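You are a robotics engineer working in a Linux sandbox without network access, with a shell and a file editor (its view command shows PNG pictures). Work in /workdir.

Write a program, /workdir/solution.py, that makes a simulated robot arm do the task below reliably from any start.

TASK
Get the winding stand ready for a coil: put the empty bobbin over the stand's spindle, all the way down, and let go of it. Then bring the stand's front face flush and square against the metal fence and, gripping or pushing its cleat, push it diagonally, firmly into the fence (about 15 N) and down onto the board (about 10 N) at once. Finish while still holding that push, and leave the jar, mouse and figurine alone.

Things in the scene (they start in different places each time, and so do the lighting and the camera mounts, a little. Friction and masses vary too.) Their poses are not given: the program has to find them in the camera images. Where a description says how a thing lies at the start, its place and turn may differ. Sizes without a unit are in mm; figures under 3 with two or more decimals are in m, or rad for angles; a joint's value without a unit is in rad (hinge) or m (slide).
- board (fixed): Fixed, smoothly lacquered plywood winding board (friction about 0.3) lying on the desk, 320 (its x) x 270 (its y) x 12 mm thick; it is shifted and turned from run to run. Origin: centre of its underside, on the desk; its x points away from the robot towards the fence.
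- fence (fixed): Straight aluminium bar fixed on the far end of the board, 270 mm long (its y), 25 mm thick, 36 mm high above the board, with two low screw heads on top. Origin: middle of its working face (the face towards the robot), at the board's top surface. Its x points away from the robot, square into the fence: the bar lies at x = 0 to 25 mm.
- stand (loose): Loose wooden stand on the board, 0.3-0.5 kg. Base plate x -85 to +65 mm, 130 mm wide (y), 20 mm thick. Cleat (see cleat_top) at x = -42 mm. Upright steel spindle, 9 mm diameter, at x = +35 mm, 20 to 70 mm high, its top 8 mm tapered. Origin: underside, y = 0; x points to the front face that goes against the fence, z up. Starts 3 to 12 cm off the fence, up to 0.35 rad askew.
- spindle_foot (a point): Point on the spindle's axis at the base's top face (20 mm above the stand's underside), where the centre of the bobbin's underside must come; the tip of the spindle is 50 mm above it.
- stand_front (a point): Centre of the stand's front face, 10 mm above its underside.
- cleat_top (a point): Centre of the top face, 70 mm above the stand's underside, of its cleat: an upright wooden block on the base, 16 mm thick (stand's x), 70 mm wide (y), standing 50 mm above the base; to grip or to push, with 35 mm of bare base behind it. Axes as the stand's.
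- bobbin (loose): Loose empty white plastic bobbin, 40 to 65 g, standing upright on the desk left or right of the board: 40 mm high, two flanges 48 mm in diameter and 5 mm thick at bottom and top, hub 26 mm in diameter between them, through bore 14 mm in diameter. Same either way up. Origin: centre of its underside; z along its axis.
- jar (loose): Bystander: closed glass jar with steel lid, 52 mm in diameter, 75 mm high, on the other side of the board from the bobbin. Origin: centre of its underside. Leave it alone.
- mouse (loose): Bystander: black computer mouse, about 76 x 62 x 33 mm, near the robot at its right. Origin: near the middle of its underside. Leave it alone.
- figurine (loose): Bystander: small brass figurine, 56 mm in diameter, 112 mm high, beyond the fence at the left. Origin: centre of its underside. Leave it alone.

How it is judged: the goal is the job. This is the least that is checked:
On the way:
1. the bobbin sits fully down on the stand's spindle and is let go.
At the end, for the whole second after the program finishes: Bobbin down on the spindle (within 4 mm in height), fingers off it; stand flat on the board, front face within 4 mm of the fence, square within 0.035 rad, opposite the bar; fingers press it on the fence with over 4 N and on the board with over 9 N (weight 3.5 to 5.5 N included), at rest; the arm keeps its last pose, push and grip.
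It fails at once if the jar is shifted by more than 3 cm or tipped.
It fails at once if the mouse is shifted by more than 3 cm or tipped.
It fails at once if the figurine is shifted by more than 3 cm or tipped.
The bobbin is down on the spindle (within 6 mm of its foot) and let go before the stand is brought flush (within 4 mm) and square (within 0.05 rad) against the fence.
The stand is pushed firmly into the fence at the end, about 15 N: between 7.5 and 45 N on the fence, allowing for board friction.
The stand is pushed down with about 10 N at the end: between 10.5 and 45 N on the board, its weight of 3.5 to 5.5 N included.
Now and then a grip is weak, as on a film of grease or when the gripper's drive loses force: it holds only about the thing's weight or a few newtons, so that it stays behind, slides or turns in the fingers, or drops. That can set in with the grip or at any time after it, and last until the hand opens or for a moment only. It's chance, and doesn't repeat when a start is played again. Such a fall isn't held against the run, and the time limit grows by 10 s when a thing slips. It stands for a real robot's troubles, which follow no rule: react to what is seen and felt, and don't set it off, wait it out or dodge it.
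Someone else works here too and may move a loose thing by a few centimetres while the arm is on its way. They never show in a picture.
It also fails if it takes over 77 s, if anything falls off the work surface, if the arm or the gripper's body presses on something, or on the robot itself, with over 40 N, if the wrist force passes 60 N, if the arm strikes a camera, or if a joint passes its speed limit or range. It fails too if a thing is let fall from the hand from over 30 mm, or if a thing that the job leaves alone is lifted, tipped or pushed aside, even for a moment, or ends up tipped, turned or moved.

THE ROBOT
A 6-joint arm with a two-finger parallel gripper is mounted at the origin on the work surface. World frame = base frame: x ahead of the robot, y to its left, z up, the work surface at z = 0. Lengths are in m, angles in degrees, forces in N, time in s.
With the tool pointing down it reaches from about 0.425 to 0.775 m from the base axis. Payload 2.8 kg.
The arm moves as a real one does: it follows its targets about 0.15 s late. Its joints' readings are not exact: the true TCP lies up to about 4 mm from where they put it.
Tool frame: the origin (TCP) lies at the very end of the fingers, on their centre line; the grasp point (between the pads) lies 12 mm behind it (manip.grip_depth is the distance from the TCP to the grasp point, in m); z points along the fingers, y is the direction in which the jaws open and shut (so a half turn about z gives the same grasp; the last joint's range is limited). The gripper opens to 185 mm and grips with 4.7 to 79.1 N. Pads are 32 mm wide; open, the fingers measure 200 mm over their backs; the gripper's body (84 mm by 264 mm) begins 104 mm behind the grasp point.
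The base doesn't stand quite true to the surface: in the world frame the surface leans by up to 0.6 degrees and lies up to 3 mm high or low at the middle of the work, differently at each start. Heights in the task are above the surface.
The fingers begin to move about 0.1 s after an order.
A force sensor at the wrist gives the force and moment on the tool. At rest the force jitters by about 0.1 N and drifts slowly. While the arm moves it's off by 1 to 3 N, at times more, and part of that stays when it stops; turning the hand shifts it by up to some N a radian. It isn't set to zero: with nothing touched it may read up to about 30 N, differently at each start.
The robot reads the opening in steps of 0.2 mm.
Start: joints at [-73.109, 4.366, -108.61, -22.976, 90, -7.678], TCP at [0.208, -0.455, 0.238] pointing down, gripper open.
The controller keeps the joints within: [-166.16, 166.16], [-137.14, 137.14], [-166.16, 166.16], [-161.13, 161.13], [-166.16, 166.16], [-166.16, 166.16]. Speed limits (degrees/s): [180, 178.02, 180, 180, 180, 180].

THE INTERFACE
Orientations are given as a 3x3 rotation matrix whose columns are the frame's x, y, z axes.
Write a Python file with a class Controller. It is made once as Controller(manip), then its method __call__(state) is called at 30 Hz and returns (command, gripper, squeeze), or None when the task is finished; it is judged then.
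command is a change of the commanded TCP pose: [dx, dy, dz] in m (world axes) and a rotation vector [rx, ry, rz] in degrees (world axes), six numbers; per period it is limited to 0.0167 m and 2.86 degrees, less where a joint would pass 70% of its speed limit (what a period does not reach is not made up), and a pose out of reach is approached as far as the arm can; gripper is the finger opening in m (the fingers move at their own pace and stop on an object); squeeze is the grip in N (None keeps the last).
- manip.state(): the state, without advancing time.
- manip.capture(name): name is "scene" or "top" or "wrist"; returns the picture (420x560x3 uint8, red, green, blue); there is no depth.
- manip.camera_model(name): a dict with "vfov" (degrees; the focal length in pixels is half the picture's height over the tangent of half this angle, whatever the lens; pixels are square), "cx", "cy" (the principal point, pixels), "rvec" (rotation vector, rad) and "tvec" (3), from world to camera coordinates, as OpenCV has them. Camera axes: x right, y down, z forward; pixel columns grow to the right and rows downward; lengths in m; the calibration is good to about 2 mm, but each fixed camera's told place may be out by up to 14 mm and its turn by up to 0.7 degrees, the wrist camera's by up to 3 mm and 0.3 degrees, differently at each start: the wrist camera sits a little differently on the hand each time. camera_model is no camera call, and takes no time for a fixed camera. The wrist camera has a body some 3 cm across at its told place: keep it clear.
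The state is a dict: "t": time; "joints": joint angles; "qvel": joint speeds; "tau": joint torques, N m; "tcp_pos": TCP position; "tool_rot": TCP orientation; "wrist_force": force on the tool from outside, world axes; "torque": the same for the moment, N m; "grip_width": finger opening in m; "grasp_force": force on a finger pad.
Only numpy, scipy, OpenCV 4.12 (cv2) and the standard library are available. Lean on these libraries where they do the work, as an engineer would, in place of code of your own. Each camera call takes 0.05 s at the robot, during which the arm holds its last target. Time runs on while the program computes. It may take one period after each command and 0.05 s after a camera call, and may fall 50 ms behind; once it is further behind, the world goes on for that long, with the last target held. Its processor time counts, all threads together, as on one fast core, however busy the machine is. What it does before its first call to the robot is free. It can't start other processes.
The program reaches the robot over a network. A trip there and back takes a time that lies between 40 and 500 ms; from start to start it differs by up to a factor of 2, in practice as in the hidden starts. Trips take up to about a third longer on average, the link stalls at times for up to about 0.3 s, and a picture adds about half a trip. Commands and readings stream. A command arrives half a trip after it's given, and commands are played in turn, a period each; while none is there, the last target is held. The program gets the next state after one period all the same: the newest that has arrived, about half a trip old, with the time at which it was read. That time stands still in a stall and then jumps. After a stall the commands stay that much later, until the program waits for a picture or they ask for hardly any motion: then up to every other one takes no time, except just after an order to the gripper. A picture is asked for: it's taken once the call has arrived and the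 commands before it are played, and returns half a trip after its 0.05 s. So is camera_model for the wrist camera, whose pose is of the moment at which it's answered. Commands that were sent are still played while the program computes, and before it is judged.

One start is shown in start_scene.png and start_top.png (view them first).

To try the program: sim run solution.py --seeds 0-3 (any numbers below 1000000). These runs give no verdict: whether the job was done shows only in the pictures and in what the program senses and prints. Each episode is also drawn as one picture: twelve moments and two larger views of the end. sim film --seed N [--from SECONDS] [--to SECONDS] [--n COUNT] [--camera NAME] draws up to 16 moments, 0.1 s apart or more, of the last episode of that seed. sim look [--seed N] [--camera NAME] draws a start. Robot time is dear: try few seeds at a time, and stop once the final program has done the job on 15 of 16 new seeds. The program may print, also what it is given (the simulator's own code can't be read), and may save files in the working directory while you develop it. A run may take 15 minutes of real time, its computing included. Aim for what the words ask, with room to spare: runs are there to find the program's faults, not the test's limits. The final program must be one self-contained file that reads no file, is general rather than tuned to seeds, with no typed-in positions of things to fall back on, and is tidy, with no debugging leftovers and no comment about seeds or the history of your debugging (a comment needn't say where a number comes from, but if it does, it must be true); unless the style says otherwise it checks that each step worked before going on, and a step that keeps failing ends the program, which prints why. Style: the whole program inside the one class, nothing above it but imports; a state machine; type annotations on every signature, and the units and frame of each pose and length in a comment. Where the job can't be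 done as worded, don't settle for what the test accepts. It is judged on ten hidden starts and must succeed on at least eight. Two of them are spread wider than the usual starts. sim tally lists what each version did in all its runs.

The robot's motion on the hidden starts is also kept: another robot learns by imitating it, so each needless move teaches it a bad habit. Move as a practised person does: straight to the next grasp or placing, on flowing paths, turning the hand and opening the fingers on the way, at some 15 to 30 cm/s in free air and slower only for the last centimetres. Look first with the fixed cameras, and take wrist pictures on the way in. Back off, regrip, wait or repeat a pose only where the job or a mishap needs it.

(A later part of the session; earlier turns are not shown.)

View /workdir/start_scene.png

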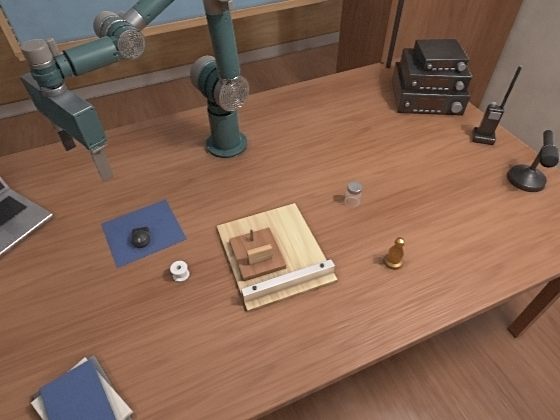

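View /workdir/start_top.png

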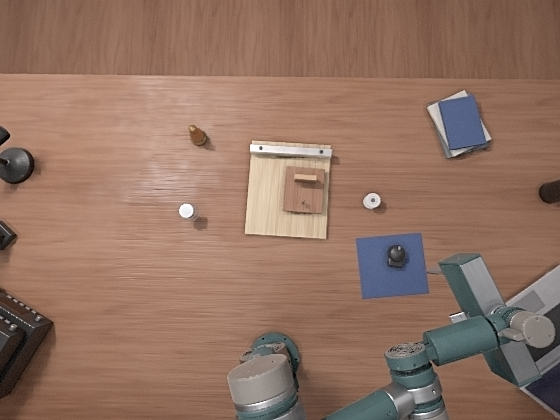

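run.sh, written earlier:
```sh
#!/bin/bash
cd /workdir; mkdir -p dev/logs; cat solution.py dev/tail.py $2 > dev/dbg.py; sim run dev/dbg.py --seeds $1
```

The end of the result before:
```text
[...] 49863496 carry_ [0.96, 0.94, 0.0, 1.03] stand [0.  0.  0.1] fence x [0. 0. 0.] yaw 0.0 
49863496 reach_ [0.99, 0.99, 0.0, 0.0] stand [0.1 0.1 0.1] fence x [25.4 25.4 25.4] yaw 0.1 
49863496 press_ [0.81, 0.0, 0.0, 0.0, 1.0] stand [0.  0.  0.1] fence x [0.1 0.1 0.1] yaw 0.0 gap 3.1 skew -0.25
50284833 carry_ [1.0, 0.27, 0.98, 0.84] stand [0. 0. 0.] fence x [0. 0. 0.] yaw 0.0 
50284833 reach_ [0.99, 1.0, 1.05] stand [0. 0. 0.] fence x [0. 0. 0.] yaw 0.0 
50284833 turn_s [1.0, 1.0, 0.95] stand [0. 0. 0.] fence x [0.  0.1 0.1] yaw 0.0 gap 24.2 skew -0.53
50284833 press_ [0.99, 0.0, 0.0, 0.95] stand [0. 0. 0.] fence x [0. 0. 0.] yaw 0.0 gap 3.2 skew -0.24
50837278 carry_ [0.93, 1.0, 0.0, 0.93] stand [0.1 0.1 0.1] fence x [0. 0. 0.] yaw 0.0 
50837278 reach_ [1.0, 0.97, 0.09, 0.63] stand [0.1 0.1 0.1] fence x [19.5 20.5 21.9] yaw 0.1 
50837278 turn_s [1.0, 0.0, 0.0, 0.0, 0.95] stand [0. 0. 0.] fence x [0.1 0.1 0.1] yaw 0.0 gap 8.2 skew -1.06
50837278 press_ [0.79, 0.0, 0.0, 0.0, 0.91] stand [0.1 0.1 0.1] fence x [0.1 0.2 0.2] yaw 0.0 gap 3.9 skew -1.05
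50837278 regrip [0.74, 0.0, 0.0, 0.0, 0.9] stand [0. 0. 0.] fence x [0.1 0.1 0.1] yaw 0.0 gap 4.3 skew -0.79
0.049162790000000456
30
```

```bash
cd /workdir; PYTHONPATH=dev python3 - <<'E'
from ed import *
import ed
rep("        self.plywood =","        self.bar_top = self.box((0.0015, 0.0235), (-0.135, 0.135), (0.036,))   # its grey area in the pictures\n        self.plywood =")
ed.s=ed.s.replace("self.bar[1::2]","self.bar_top")
rep("; every second one is on its top.",".")
rep('''        for model in (board, bar):
''','''        for model, needed in ((board, 0.8), (bar, 0.65)):
''')
rep('''                if share > 0.8:
''','''                if share > needed:
                    self.fence_seen = self.fence_seen or model is bar
''')
rep("        self.lookout = 0.0  ","        self.fence_seen = False                        # by the wrist camera, which places it far better\n        self.lookout = 0.0  ")
rep('''        clear = -(0.075 * np.cos(widest) + 0.065 * np.sin(widest) + 0.016)
''','''        margin = 0.016 if self.fence_seen else 0.032
        clear = -(0.075 * np.cos(widest) + 0.065 * np.sin(widest) + margin)
''')
rep("[-0.091, lane, lift, 0]","[-0.075 - margin, lane, lift, 0]")
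between("    def turn_stand","    def press_stand",'''    def turn_stand(self) -> State:
        """Lift the stand just clear of the board and swing it round to face the fence."""
        def snagged() -> bool:
            self.zero = self.zero + 0.08 * self.force()   # the reading drifts as the hand turns
            return self.cleat_lost() or np.linalg.norm(self.force()) > 14.0

        self.zero, self.grip_height = self.now["wrist_force"], self.now["tcp_pos"][2]
        self.held = np.linalg.inv(self.tool()) @ self.stand
        if not (yield from self.follow(self.stand_path(), 0.15, 0.0, snagged)):
            yield from self.settle()
            self.stand = self.held_stand()
            return self.mishap("the stand snagged or came loose while turning", "regrip_cleat")
        return "line_up_stand"

    def line_up_stand(self) -> State:
        """Check how the stand hangs in the fingers and how it lies to the fence."""
        view = yield from self.wrist_view()
        self.stand = self.held_stand()
        if not self.track_stand(view, self.seated_spool(), 0.001, 0.03, resting=False):
            return self.mishap("the stand is not to be seen in the hand", "regrip_cleat")
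        slid = self.apply(np.linalg.inv(self.stand), self.now["tcp_pos"])[1]
        if abs(slid) > 0.015 or abs(self.gap_and_skew()[1]) > 0.06:
            return self.mishap("the stand has shifted in the fingers", "regrip_cleat")
        if not self.fence_seen and self.gap_and_skew()[0] > 0.015:
            yield from self.follow([self.hand, self.hand + np.r_[0.012 * self.fence[:3, 0], 0, 0, 0]], 0.04)
            return self.mishap("the fence is not yet in the wrist camera's sight", "line_up_stand")
        return "press_stand"

''')
rep("self.turn_stand, self.press_stand,\n            self.regrip_cleat)}","self.turn_stand, self.line_up_stand,\n            self.press_stand, self.regrip_cleat)}")
rep("# bobbin's pose in the tool frame while held","# pose of the thing in the fingers, tool frame")
rep('''    def gap_and_skew''','''    def held_stand(self) -> np.ndarray:
        """World pose of the stand if it has stayed put in the fingers."""
        stand = self.tool() @ self.held
        return self.frame(stand[:3, 3], self.heading(stand))

    def gap_and_skew''')
between('''        deadline = self.now["t"] + 1.0
        while self.now["t"] < deadline and (np.abs''','        picture =','''        yield from self.settle()
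''')
rep('''    def follow(''','''    def settle(self) -> Generator[Command, None, None]:
        """Let the arm all but catch up with the commanded pose."""
        deadline = self.now["t"] + 1.0
        while self.now["t"] < deadline and (np.abs(self.now["qvel"]).max() > 4.0
                                            or np.linalg.norm(self.now["tcp_pos"] - self.hand[:3]) > 0.008):
            yield from self.pause(self.PERIOD)

    def follow(''')
rep('''                self.stand[:3, 3] += self.now["tcp_pos"] - start
                self.stand[2, 3] = self.fence[2, 3]
''','''                self.stand[:2, 3] += self.now["tcp_pos"][:2] - start[:2]
                self.stand[2, 3] = self.fence[2, 3]
''')
rep("> [0.006, 0.022]","> [0.007, 0.024]")
save()
E
sed -i "s/in('turn_stand','press_stand')/in('line_up_stand','press_stand')/" dev/t7.py; (cd dev; python3 t1.py | grep -c "True True True"); wc -l solution.py; dev/run.sh 9; dev/run.sh 17-29 | grep -v drawn
```

```text
30
784 solution.py
seed 9: ran (21.32 s, 0.21 s of it while the program computed)
  peaks (forces smoothed over 0.04 s; joint_speed as a share of its limit): {'wrist_N': 18.48, 'joint_speed': 0.44}; upsets: ['bobbin was moved 22 mm at 1.2 s']
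  printed:
    key 50837278
    hold fwd 14.7..15.1 down 15.0..15.4 gap -2.7 skew -0.14
    survey@0.0 reach_bobbin@0.3 grasp_bobbin@2.1 carry_bobbin@3.9 thread_bobbin@6.9 reach_cleat@9.2 grasp_cleat@10.4 turn_stand@11.7 line_up_stand@13.2 press_stand@13.6
seed 9 drawn, picture: /workdir/pics/film_54_9.png
1 run
seed 17: ran (24.69 s, 0.21 s of it while the program computed)
  peaks (forces smoothed over 0.04 s; joint_speed as a share of its limit): {'wrist_N': 44.38, 'joint_speed': 0.25}
  printed:
    key 47038930
    hold fwd 14.5..14.8 down 15.2..15.5 gap -3.4 skew -0.24
    survey@0.0 reach_bobbin@0.3 grasp_bobbin@4.5 carry_bobbin@5.8 thread_bobbin@8.1 reach_cleat@10.6 grasp_cleat@11.9 turn_stand@13.1 line_up_stand@13.7 press_stand@14.0
seed 18: ran (24.72 s, 0.17 s of it while the program computed)
  peaks (forces smoothed over 0.04 s; joint_speed as a share of its limit): {'wrist_N': 35.49, 'joint_speed': 0.44}; upsets: ['bobbin was moved 35 mm at 3.7 s']
  printed:
    key 47324375
    hold fwd 14.5..15.0 down 15.9..16.1 gap 2.3 skew 0.07
    survey@0.0 reach_bobbin@0.3 grasp_bobbin@4.8 carry_bobbin@6.0 thread_bobbin@8.0 reach_cleat@10.4 grasp_cleat@11.5 turn_stand@12.7 line_up_stand@14.3 press_stand@14.8
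seed 19: ran (20.95 s, 0.3 s of it while the program computed)
  peaks (forces smoothed over 0.04 s; joint_speed as a share of its limit): {'wrist_N': 19.68, 'joint_speed': 0.44}
  printed:
    key 50830876
    hold fwd 16.3..16.8 down 15.3..15.7 gap -4.1 skew -0.00
    survey@0.0 reach_bobbin@0.3 grasp_bobbin@4.3 carry_bobbin@5.6 thread_bobbin@7.8 reach_cleat@10.3 grasp_cleat@11.6 turn_stand@12.8 line_up_stand@14.0 press_stand@14.4
seed 20: ran (18.86 s, 0.28 s of it while the program computed)
  peaks (forces smoothed over 0.04 s; joint_speed as a share of its limit): {'wrist_N': 19.61, 'joint_speed': 0.44}; upsets: ['bobbin was moved 26 mm at 1.5 s']
  printed:
    key 47814195
    hold fwd 15.5..15.8 down 15.5..15.8 gap -0.0 skew -0.13
    survey@0.0 reach_bobbin@0.3 grasp_bobbin@2.8 carry_bobbin@4.3 thread_bobbin@6.3 reach_cleat@8.5 grasp_cleat@9.7 turn_stand@11.0 line_up_stand@12.4 press_stand@12.8
seed 21: ran (21.8 s, 0.23 s of it while the program computed)
  peaks (forces smoothed over 0.04 s; joint_speed as a share of its limit): {'wrist_N': 18.2, 'joint_speed': 0.44}
  printed:
    key 51449592
    hold fwd 14.6..15.1 down 13.9..14.3 gap -1.7 skew -0.06
    survey@0.0 reach_bobbin@0.3 grasp_bobbin@2.5 carry_bobbin@3.8 thread_bobbin@6.7 reach_cleat@9.2 grasp_cleat@10.5 turn_stand@11.7 line_up_stand@13.1 press_stand@13.6
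seed 22: ran (24.66 s, 0.22 s of it while the program computed)
  peaks (forces smoothed over 0.04 s; joint_speed as a share of its limit): {'wrist_N': 32.39, 'joint_speed': 0.33}
  printed:
    key 48518855
    hold fwd 14.6..14.9 down 15.3..15.7 gap -2.9 skew 0.11
    survey@0.0 reach_bobbin@0.3 grasp_bobbin@4.0 carry_bobbin@5.5 thread_bobbin@7.7 reach_cleat@10.0 grasp_cleat@11.3 turn_stand@12.5 line_up_stand@13.3 press_stand@13.7
seed 23: ran (20.82 s, 0.22 s of it while the program computed)
  peaks (forces smoothed over 0.04 s; joint_speed as a share of its limit): {'wrist_N': 28.92, 'joint_speed': 0.44}; upsets: ['bobbin was moved 27 mm at 1.1 s']
  printed:
    key 47414912
    hold fwd 15.1..15.5 down 14.0..14.4 gap 1.5 skew -0.18
    survey@0.0 reach_bobbin@0.3 grasp_bobbin@2.6 carry_bobbin@4.0 thread_bobbin@6.8 reach_cleat@9.5 grasp_cleat@11.1 turn_stand@12.3 line_up_stand@13.9 press_stand@14.3
seed 24: ran (22.9 s, 0.26 s of it while the program computed)
  peaks (forces smoothed over 0.04 s; joint_speed as a share of its limit): {'wrist_N': 40.06, 'joint_speed': 0.44}; upsets: ['bobbin was moved 35 mm at 1.2 s']
  printed:
    key 48357388
    hold fwd 14.6..14.8 down 15.2..15.6 gap -1.9 skew 0.60
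    survey@0.0 reach_bobbin@0.3 grasp_bobbin@2.6 carry_bobbin@4.1 thread_bobbin@6.5 reach_cleat@8.9 grasp_cleat@10.1 turn_stand@11.3 line_up_stand@12.9 press_stand@13.3
seed 25: ran (23.43 s, 0.23 s of it while the program computed)
  peaks (forces smoothed over 0.04 s; joint_speed as a share of its limit): {'wrist_N': 18.62, 'joint_speed': 0.45}
  printed:
    key 46152933
    hold fwd 15.1..15.4 down 14.5..14.8 gap -3.7 skew -0.51
    survey@0.0 reach_bobbin@0.3 grasp_bobbin@4.4 carry_bobbin@5.6 thread_bobbin@8.6 reach_cleat@11.0 grasp_cleat@12.4 turn_stand@13.7 line_up_stand@14.8 press_stand@15.3
seed 26: ran (25.72 s, 0.22 s of it while the program computed)
  peaks (forces smoothed over 0.04 s; joint_speed as a share of its limit): {'wrist_N': 19.93, 'joint_speed': 0.44}
  printed:
    key 46848217
    hold fwd 14.9..15.4 down 15.9..16.2 gap -4.0 skew -0.43
    survey@0.0 reach_bobbin@0.3 grasp_bobbin@4.7 carry_bobbin@5.9 thread_bobbin@9.3 reach_cleat@11.7 grasp_cleat@13.0 turn_stand@14.2 line_up_stand@16.5 press_stand@17.1
seed 27: ran (19.0 s, 0.17 s of it while the program computed)
  peaks (forces smoothed over 0.04 s; joint_speed as a share of its limit): {'wrist_N': 20.03, 'joint_speed': 0.27}; upsets: ['bobbin was moved 32 mm at 1.1 s']
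  printed:
    key 47963111
    hold fwd 15.6..16.0 down 15.6..15.9 gap -0.7 skew -0.17
    survey@0.0 reach_bobbin@0.3 grasp_bobbin@2.5 carry_bobbin@4.1 thread_bobbin@6.6 reach_cleat@8.8 grasp_cleat@10.1 turn_stand@11.3 line_up_stand@12.0 press_stand@12.4
seed 28: ran (22.97 s, 0.22 s of it while the program computed)
  peaks (forces smoothed over 0.04 s; joint_speed as a share of its limit): {'wrist_N': 20.66, 'joint_speed': 0.44}
  printed:
    key 50067950
    hold fwd 14.6..14.9 down 14.2..14.6 gap -1.0 skew 0.45
    survey@0.0 reach_bobbin@0.3 grasp_bobbin@3.2 carry_bobbin@4.4 thread_bobbin@7.1 reach_cleat@9.5 grasp_cleat@10.7 turn_stand@11.9 line_up_stand@14.2 press_stand@14.6
seed 29: ran (21.08 s, 0.15 s of it while the program computed)
  peaks (forces smoothed over 0.04 s; joint_speed as a share of its limit): {'wrist_N': 27.93, 'joint_speed': 0.44}
  printed:
    key 48991000
    hold fwd 14.9..15.3 down 14.8..15.2 gap -1.2 skew 0.10
    survey@0.0 reach_bobbin@0.3 grasp_bobbin@4.1 carry_bobbin@5.3 thread_bobbin@7.5 reach_cleat@10.1 grasp_cleat@11.7 turn_stand@12.9 line_up_stand@14.3 press_stand@14.7
13 run
```

```bash
cd /workdir; K="47038930 47324375 48518855 47414912 48357388 46152933 46848217 48991000 50837278 51449592"; python3 dev/press.py $K; (cd dev; python3 t3.py $K | cut -c1-100)
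```

View /workdir/z1.png

```text
Traceback (most recent call last):
  File "/workdir/dev/t3.py", line 20, in <module>
    o.append([c.fit(v,g,[(c.spool,img,l,v.hidden)],(0.005,0.005,0.005,t,t,1e-5),(12,5,2,2))[0][2,3]*1e3 for img,l in((v.white,15),(v.grey,.04))])
              ~~~~~^^^^^^^^^^^^^^^^^^^^^^^^^^^^^^^^^^^^^^^^^^^^^^^^^^^^^^^^^^^^^^^^^^^^^^^^
  File "/workdir/dev/../solution.py", line 662, in fit
    parts, image, least, hidden = model
    ^^^^^^^^^^^^^^^^^^^^^^^^^^^
ValueError: not enough values to unpack (expected 4, got 1)
```

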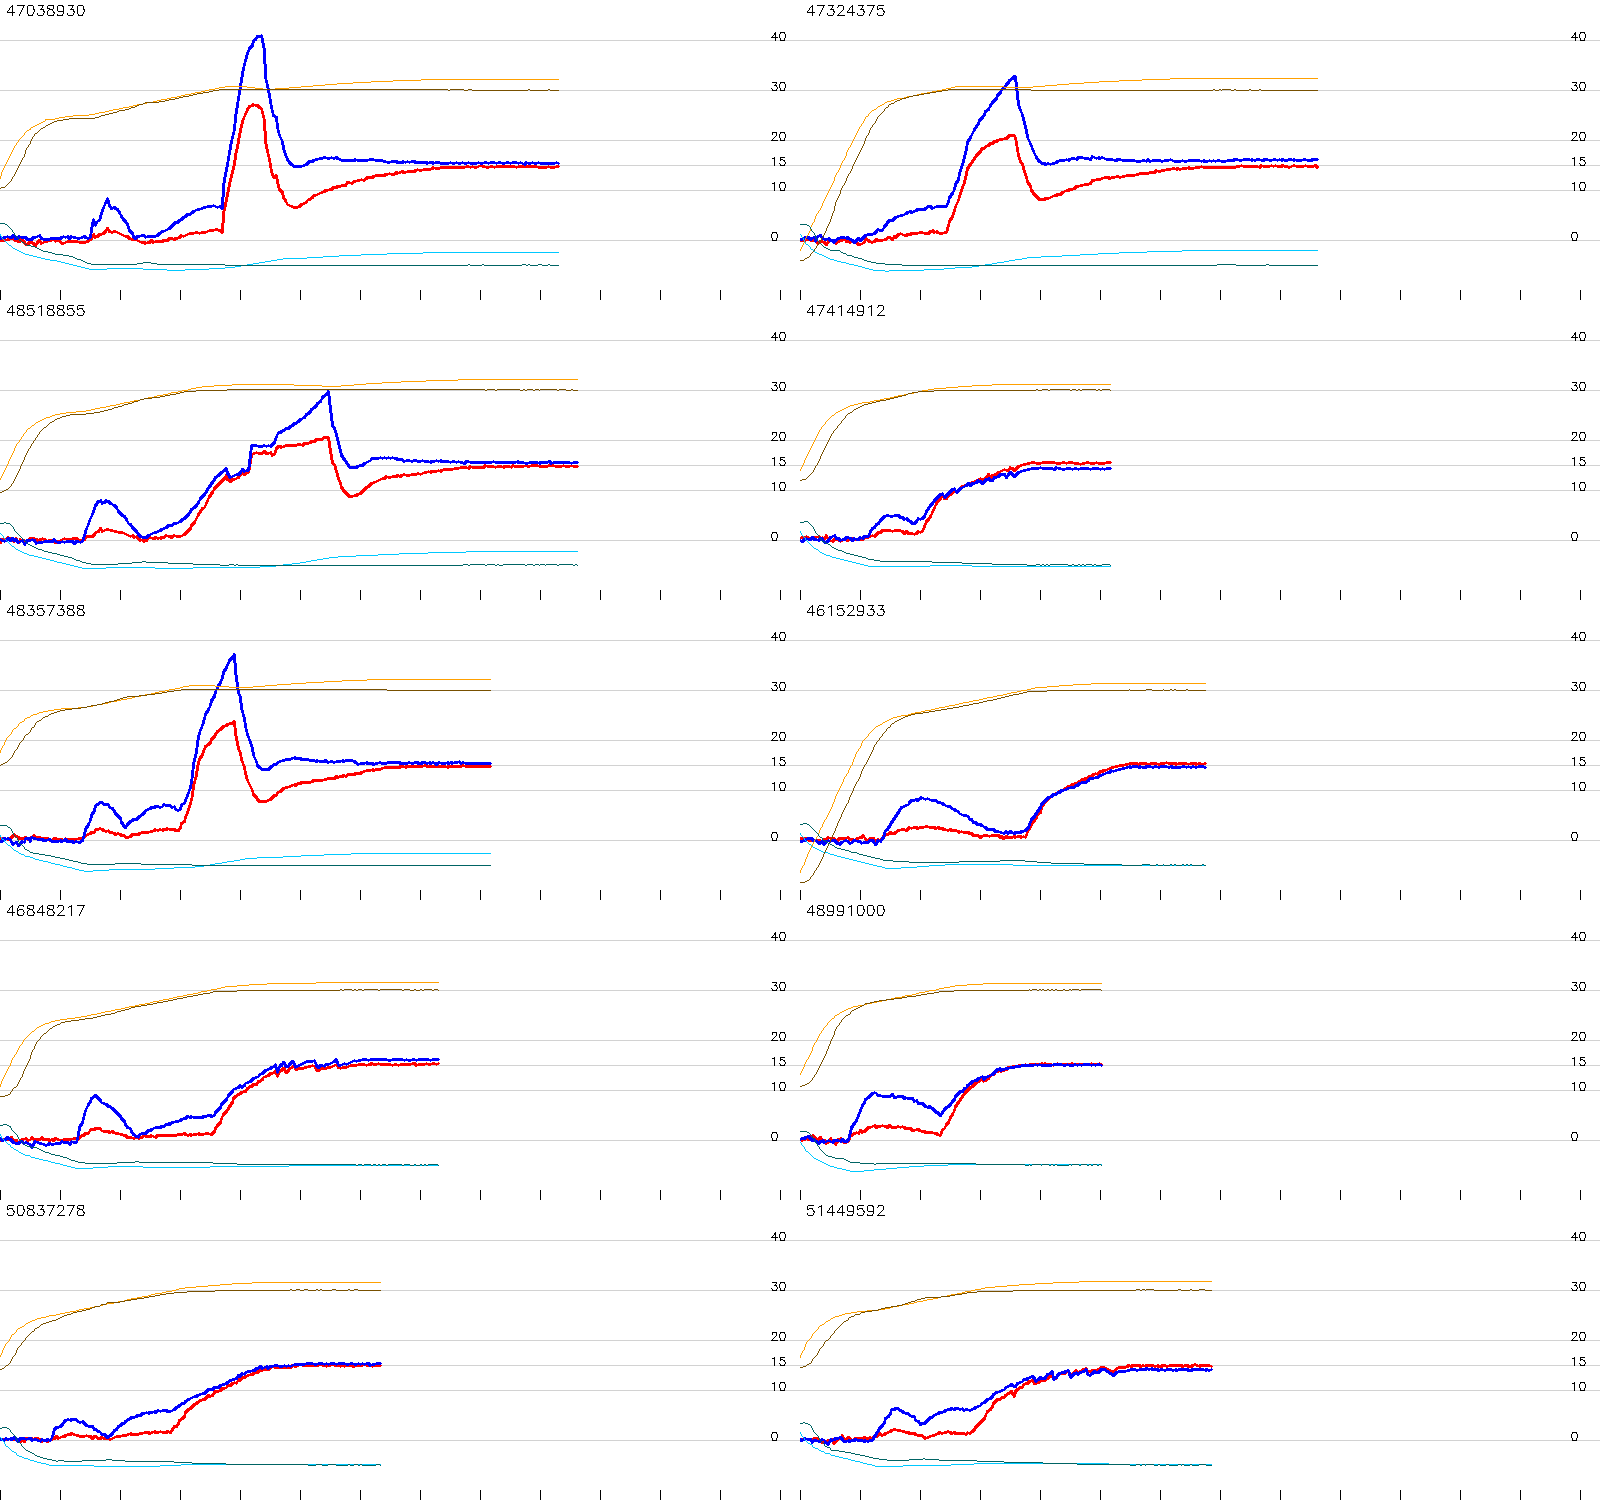

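```bash
cd /workdir/dev; cat > t8.py <<'E'
from ld import load
import numpy as np,sys
sys.path.insert(0,'..')
from solution import Controller as C
from scipy.spatial.transform import Rotation as R
np.set_printoptions(precision=2,suppress=True,linewidth=220,floatmode='fixed')
for key,a,b in(('47324375',2.1,5.5),('47038930',3.4,5.2),('48991000',2.1,4)):
  A=load(key)[0]; t0=[x[1] for x in A if x[0]=='state' and x[2]=='press_stand'][0]
  L=[x for x in A if x[0]=='tick' and t0+a<x[1]['t']<t0+b]; q0=L[0][1]['joints'];p0=L[0][2][:3]; T0=L[0][1]['torque'];print(key,q0,np.degrees(L[0][2][3]))
  for x in L[::4]:
    st=x[1]
    print('%.2f'%(st['t']-t0),'dq',(st['joints']-q0)[1:5],'tau',st['tau'][1:5],'F',st['wrist_force']-x[3],'T',st['torque']-T0,'pitcherr %.2f'%(C.hand_rotation(x[2])*R.from_matrix(st['tool_rot']).inv()).as_rotvec(degrees=True)[1],'cmd',(x[2][:3]-p0)[::2]*1e3)
E
python3 t8.py
```

```text
47324375 [   2.62   32.72 -119.90  -62.65   89.99  106.24] -103.62513049311623
2.13 dq [0.00 0.00 0.00 0.00] tau [-18.61  18.00  -2.59   0.86] F [-1.09  0.96  6.61] T [0.00 0.00 0.00] pitcherr 0.04 cmd [0.00 0.00]
2.27 dq [0.02 0.07 0.06 0.00] tau [-18.46  18.11  -2.47   0.86] F [-1.46  1.11  6.75] T [ 0.01 -0.01  0.01] pitcherr 0.03 cmd [0.32 0.08]
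2.40 dq [0.04 0.13 0.12 0.00] tau [-18.47  17.97  -2.55   0.89] F [-1.18  1.48  6.64] T [ 0.02 -0.02  0.02] pitcherr 0.02 cmd [0.65 0.17]
2.53 dq [0.04 0.18 0.19 0.00] tau [-17.88  18.82  -2.82   0.88] F [-4.56  1.14  9.31] T [-0.01  0.69  0.04] pitcherr -0.02 cmd [0.97 0.29]
2.66 dq [0.04 0.22 0.26 0.00] tau [-17.46  19.59  -2.91   0.87] F [-8.80  0.99 13.34] T [-0.07  1.64  0.06] pitcherr -0.05 cmd [1.20 0.39]
2.80 dq [ 0.04  0.26  0.34 -0.00] tau [-17.29  20.27  -3.09   1.01] F [-14.60   0.39  19.48] T [-0.19  2.92  0.07] pitcherr -0.08 cmd [1.28 0.49]
2.93 dq [ 0.04  0.28  0.38 -0.00] tau [-17.71  20.57  -3.20   0.87] F [-17.41  -0.11  22.71] T [-0.25  3.55  0.05] pitcherr -0.10 cmd [1.29 0.68]
3.07 dq [ 0.04  0.29  0.40 -0.00] tau [-19.17  20.48  -3.05   0.90] F [-19.03  -0.22  25.08] T [-0.27  3.91  0.04] pitcherr -0.11 cmd [1.26 0.92]
3.20 dq [ 0.03  0.31  0.43 -0.00] tau [-21.56  20.33  -2.87   0.92] F [-20.06  -0.15  27.46] T [-0.30  4.15  0.05] pitcherr -0.12 cmd [1.21 1.19]
3.33 dq [ 0.03  0.32  0.46 -0.00] tau [-24.11  20.02  -2.73   0.88] F [-20.89  -0.33  29.57] T [-0.31  4.33  0.05] pitcherr -0.13 cmd [1.14 1.45]
3.47 dq [ 0.03  0.33  0.49 -0.00] tau [-26.98  19.67  -2.32   0.86] F [-21.57  -0.44  31.54] T [-0.32  4.47  0.05] pitcherr -0.15 cmd [1.06 1.72]
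3.60 dq [ 0.03  0.35  0.51 -0.00] tau [-29.12  19.21  -1.98   0.89] F [-21.38  -0.56  32.47] T [-0.31  4.42  0.04] pitcherr -0.16 cmd [0.98 1.99]
3.73 dq [ 0.02  0.36  0.55 -0.00] tau [-31.38  18.57  -1.95   0.95] F [-14.12   0.28  23.37] T [-0.16  2.62  0.04] pitcherr -0.17 cmd [1.00 2.26]
3.86 dq [ 0.02  0.38  0.59 -0.00] tau [-33.20  18.21  -2.08   0.88] F [-10.11   0.53  18.61] T [-0.10  1.67  0.04] pitcherr -0.19 cmd [1.10 2.44]
4.00 dq [ 0.01  0.41  0.65 -0.00] tau [-34.35  18.07  -2.03   0.86] F [-8.34  0.36 15.74] T [-0.08  1.16  0.05] pitcherr -0.21 cmd [1.23 2.55]
4.13 dq [ 0.01  0.43  0.70 -0.00] tau [-34.68  18.36  -2.05   0.97] F [-8.45  0.64 15.25] T [-0.09  1.14  0.06] pitcherr -0.23 cmd [1.36 2.62]
4.27 dq [ 0.00  0.46  0.74 -0.00] tau [-34.61  18.50  -2.31   0.93] F [-9.12  0.50 15.47] T [-0.10  1.30  0.05] pitcherr -0.25 cmd [1.49 2.69]
4.40 dq [-0.00  0.47  0.78 -0.00] tau [-34.50  18.75  -2.34   0.81] F [-9.88  0.41 15.95] T [-0.11  1.47  0.05] pitcherr -0.27 cmd [1.62 2.78]
4.53 dq [-0.00  0.49  0.82 -0.00] tau [-34.53  19.09  -2.53   0.91] F [-10.43   0.33  16.20] T [-0.13  1.63  0.06] pitcherr -0.29 cmd [1.75 2.87]
4.67 dq [-0.01  0.51  0.86 -0.00] tau [-34.60  19.31  -2.56   0.85] F [-11.16   0.20  16.42] T [-0.13  1.75  0.06] pitcherr -0.30 cmd [1.86 2.97]
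4.80 dq [-0.01  0.53  0.90 -0.00] tau [-34.70  19.54  -2.72   1.00] F [-11.39  -0.11  16.35] T [-0.16  1.83  0.06] pitcherr -0.32 cmd [1.96 3.06]
4.93 dq [-0.02  0.55  0.94  0.02] tau [-34.71  19.81  -2.79   0.83] F [-12.23   1.08  16.34] T [0.04 1.96 0.06] pitcherr -0.34 cmd [2.05 3.14]
5.07 dq [-0.02  0.57  0.98  0.02] tau [-34.85  19.90  -2.83   0.72] F [-12.51   1.27  16.34] T [0.07 1.99 0.06] pitcherr -0.35 cmd [2.14 3.22]
5.20 dq [-0.02  0.59  1.01  0.02] tau [-34.90  20.17  -2.94   0.87] F [-12.53   1.11  16.17] T [0.08 2.02 0.07] pitcherr -0.37 cmd [2.22 3.29]
5.33 dq [-0.03  0.60  1.04  0.02] tau [-35.18  20.32  -3.02   0.83] F [-12.55   1.24  16.01] T [0.08 2.04 0.07] pitcherr -0.38 cmd [2.29 3.36]
5.46 dq [-0.03  0.61  1.07  0.03] tau [-35.17  20.28  -3.05   0.67] F [-13.03   1.10  15.92] T [0.10 2.10 0.07] pitcherr -0.39 cmd [2.36 3.42]
47038930 [  -5.69   29.53 -128.17  -67.74   90.00   88.75] -94.43831695800662
3.43 dq [0.00 0.00 0.00 0.00] tau [-17.03  18.04  -3.55   0.21] F [-1.56  0.10  6.58] T [0.00 0.00 0.00] pitcherr 0.03 cmd [0.00 0.00]
3.57 dq [ 0.02  0.07  0.06 -0.00] tau [-16.97  18.06  -3.37   0.30] F [-1.96  0.29  6.87] T [-0.00 -0.01 -0.00] pitcherr 0.03 cmd [0.33 0.09]
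3.70 dq [ 0.04  0.14  0.12 -0.00] tau [-17.12  18.06  -3.35   0.13] F [-1.58 -0.38  6.30] T [-0.22 -0.08 -0.01] pitcherr 0.01 cmd [0.66 0.17]
3.83 dq [ 0.03  0.18  0.19 -0.01] tau [-16.09  19.40  -3.51   0.22] F [-11.26  -0.88  17.47] T [-0.31  2.13 -0.00] pitcherr -0.01 cmd [0.89 0.33]
3.97 dq [ 0.03  0.21  0.26 -0.01] tau [-16.07  20.41  -3.45   0.21] F [-18.92  -1.11  27.07] T [-0.34  3.98 -0.00] pitcherr -0.04 cmd [0.90 0.55]
4.10 dq [ 0.02  0.24  0.32 -0.02] tau [-18.39  20.79  -3.26   0.22] F [-25.36  -1.26  35.87] T [-0.37  5.47 -0.01] pitcherr -0.07 cmd [0.77 0.82]
4.23 dq [ 0.02  0.26  0.35 -0.02] tau [-21.72  20.42  -2.83   0.25] F [-27.28  -1.41  39.87] T [-0.38  5.85 -0.00] pitcherr -0.08 cmd [0.56 1.08]
4.37 dq [ 0.02  0.26  0.36 -0.02] tau [-25.17  19.73  -2.34   0.28] F [-26.60  -1.37  40.90] T [-0.40  5.68  0.00] pitcherr -0.09 cmd [0.36 1.35]
4.50 dq [ 0.01  0.27  0.38 -0.02] tau [-27.96  18.83  -2.26   0.24] F [-16.36  -1.96  28.99] T [-0.54  3.19 -0.02] pitcherr -0.09 cmd [0.30 1.62]
4.63 dq [ 0.00  0.29  0.43 -0.02] tau [-30.25  17.70  -2.33   0.22] F [-11.84  -2.23  22.46] T [-0.61  2.06 -0.02] pitcherr -0.11 cmd [0.38 1.90]
4.77 dq [-0.01  0.32  0.50 -0.01] tau [-32.17  17.41  -2.46   0.23] F [-8.11 -2.27 17.01] T [-0.67  1.09 -0.02] pitcherr -0.14 cmd [0.51 2.07]
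4.90 dq [-0.02  0.35  0.57 -0.01] tau [-32.99  17.52  -2.56   0.11] F [-6.73 -2.45 14.80] T [-0.70  0.74 -0.02] pitcherr -0.17 cmd [0.64 2.15]
5.03 dq [-0.03  0.37  0.62 -0.01] tau [-33.12  17.68  -2.55   0.18] F [-7.32 -2.32 14.74] T [-0.68  0.83 -0.02] pitcherr -0.19 cmd [0.77 2.20]
5.17 dq [-0.03  0.39  0.66 -0.01] tau [-32.88  18.06  -2.78   0.26] F [-8.42 -2.29 15.68] T [-0.68  1.07 -0.02] pitcherr -0.21 cmd [0.91 2.28]
48991000 [ -16.85   29.65 -127.11  -66.74   89.98   80.51] -97.36876417013701
2.13 dq [0.00 0.00 0.00 0.00] tau [-16.34  17.61  -2.97   1.60] F [-1.61 -0.49  6.52] T [0.00 0.00 0.00] pitcherr -0.03 cmd [0.00 0.00]
2.27 dq [0.01 0.07 0.07 0.00] tau [-16.78  17.80  -3.10   1.55] F [-1.36 -0.30  5.54] T [ 0.09 -0.09  0.01] pitcherr -0.04 cmd [0.33 0.07]
2.40 dq [0.02 0.14 0.14 0.01] tau [-17.12  18.24  -3.39   1.52] F [-2.38 -0.04  6.02] T [ 0.16  0.20 -0.02] pitcherr -0.05 cmd [0.66 0.12]
2.53 dq [0.03 0.18 0.21 0.01] tau [-16.81  19.43  -3.71   1.61] F [-4.98  0.68  7.73] T [ 0.27  0.88 -0.10] pitcherr -0.08 cmd [0.99 0.21]
2.67 dq [0.03 0.23 0.29 0.01] tau [-16.33  20.04  -3.94   1.69] F [-8.00  1.42  9.65] T [ 0.33  1.47 -0.19] pitcherr -0.11 cmd [1.12 0.21]
2.80 dq [0.04 0.27 0.35 0.01] tau [-15.91  20.55  -4.21   1.59] F [-9.78  2.07 10.94] T [ 0.38  1.87 -0.26] pitcherr -0.14 cmd [1.26 0.21]
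2.93 dq [0.04 0.29 0.38 0.01] tau [-15.61  21.01  -4.26   1.53] F [-11.29   2.34  11.82] T [ 0.41  2.15 -0.31] pitcherr -0.15 cmd [1.37 0.20]
3.06 dq [0.04 0.30 0.40 0.01] tau [-15.28  21.12  -4.21   1.58] F [-11.42   3.06  12.00] T [ 0.52  2.18 -0.25] pitcherr -0.16 cmd [1.46 0.18]
3.20 dq [0.05 0.32 0.42 0.01] tau [-15.16  21.43  -4.38   1.59] F [-12.83   3.30  13.14] T [ 0.55  2.53 -0.37] pitcherr -0.17 cmd [1.53 0.16]
3.33 dq [0.06 0.33 0.43 0.01] tau [-15.12  21.55  -4.42   1.61] F [-13.63   3.75  14.29] T [ 0.58  2.77 -0.40] pitcherr -0.18 cmd [1.59 0.16]
3.47 dq [0.07 0.34 0.44 0.01] tau [-15.05  21.60  -4.46   1.53] F [-14.12   3.69  14.30] T [ 0.64  2.79 -0.40] pitcherr -0.18 cmd [1.64 0.16]
3.75 dq [0.07 0.35 0.45 0.01] tau [-14.85  21.87  -4.48   1.59] F [-14.74   3.96  14.88] T [ 0.65  2.98 -0.43] pitcherr -0.19 cmd [1.64 0.16]
3.88 dq [0.07 0.35 0.45 0.01] tau [-14.82  21.87  -4.52   1.64] F [-14.71   3.96  14.93] T [ 0.65  2.99 -0.43] pitcherr -0.19 cmd [1.64 0.16]
```

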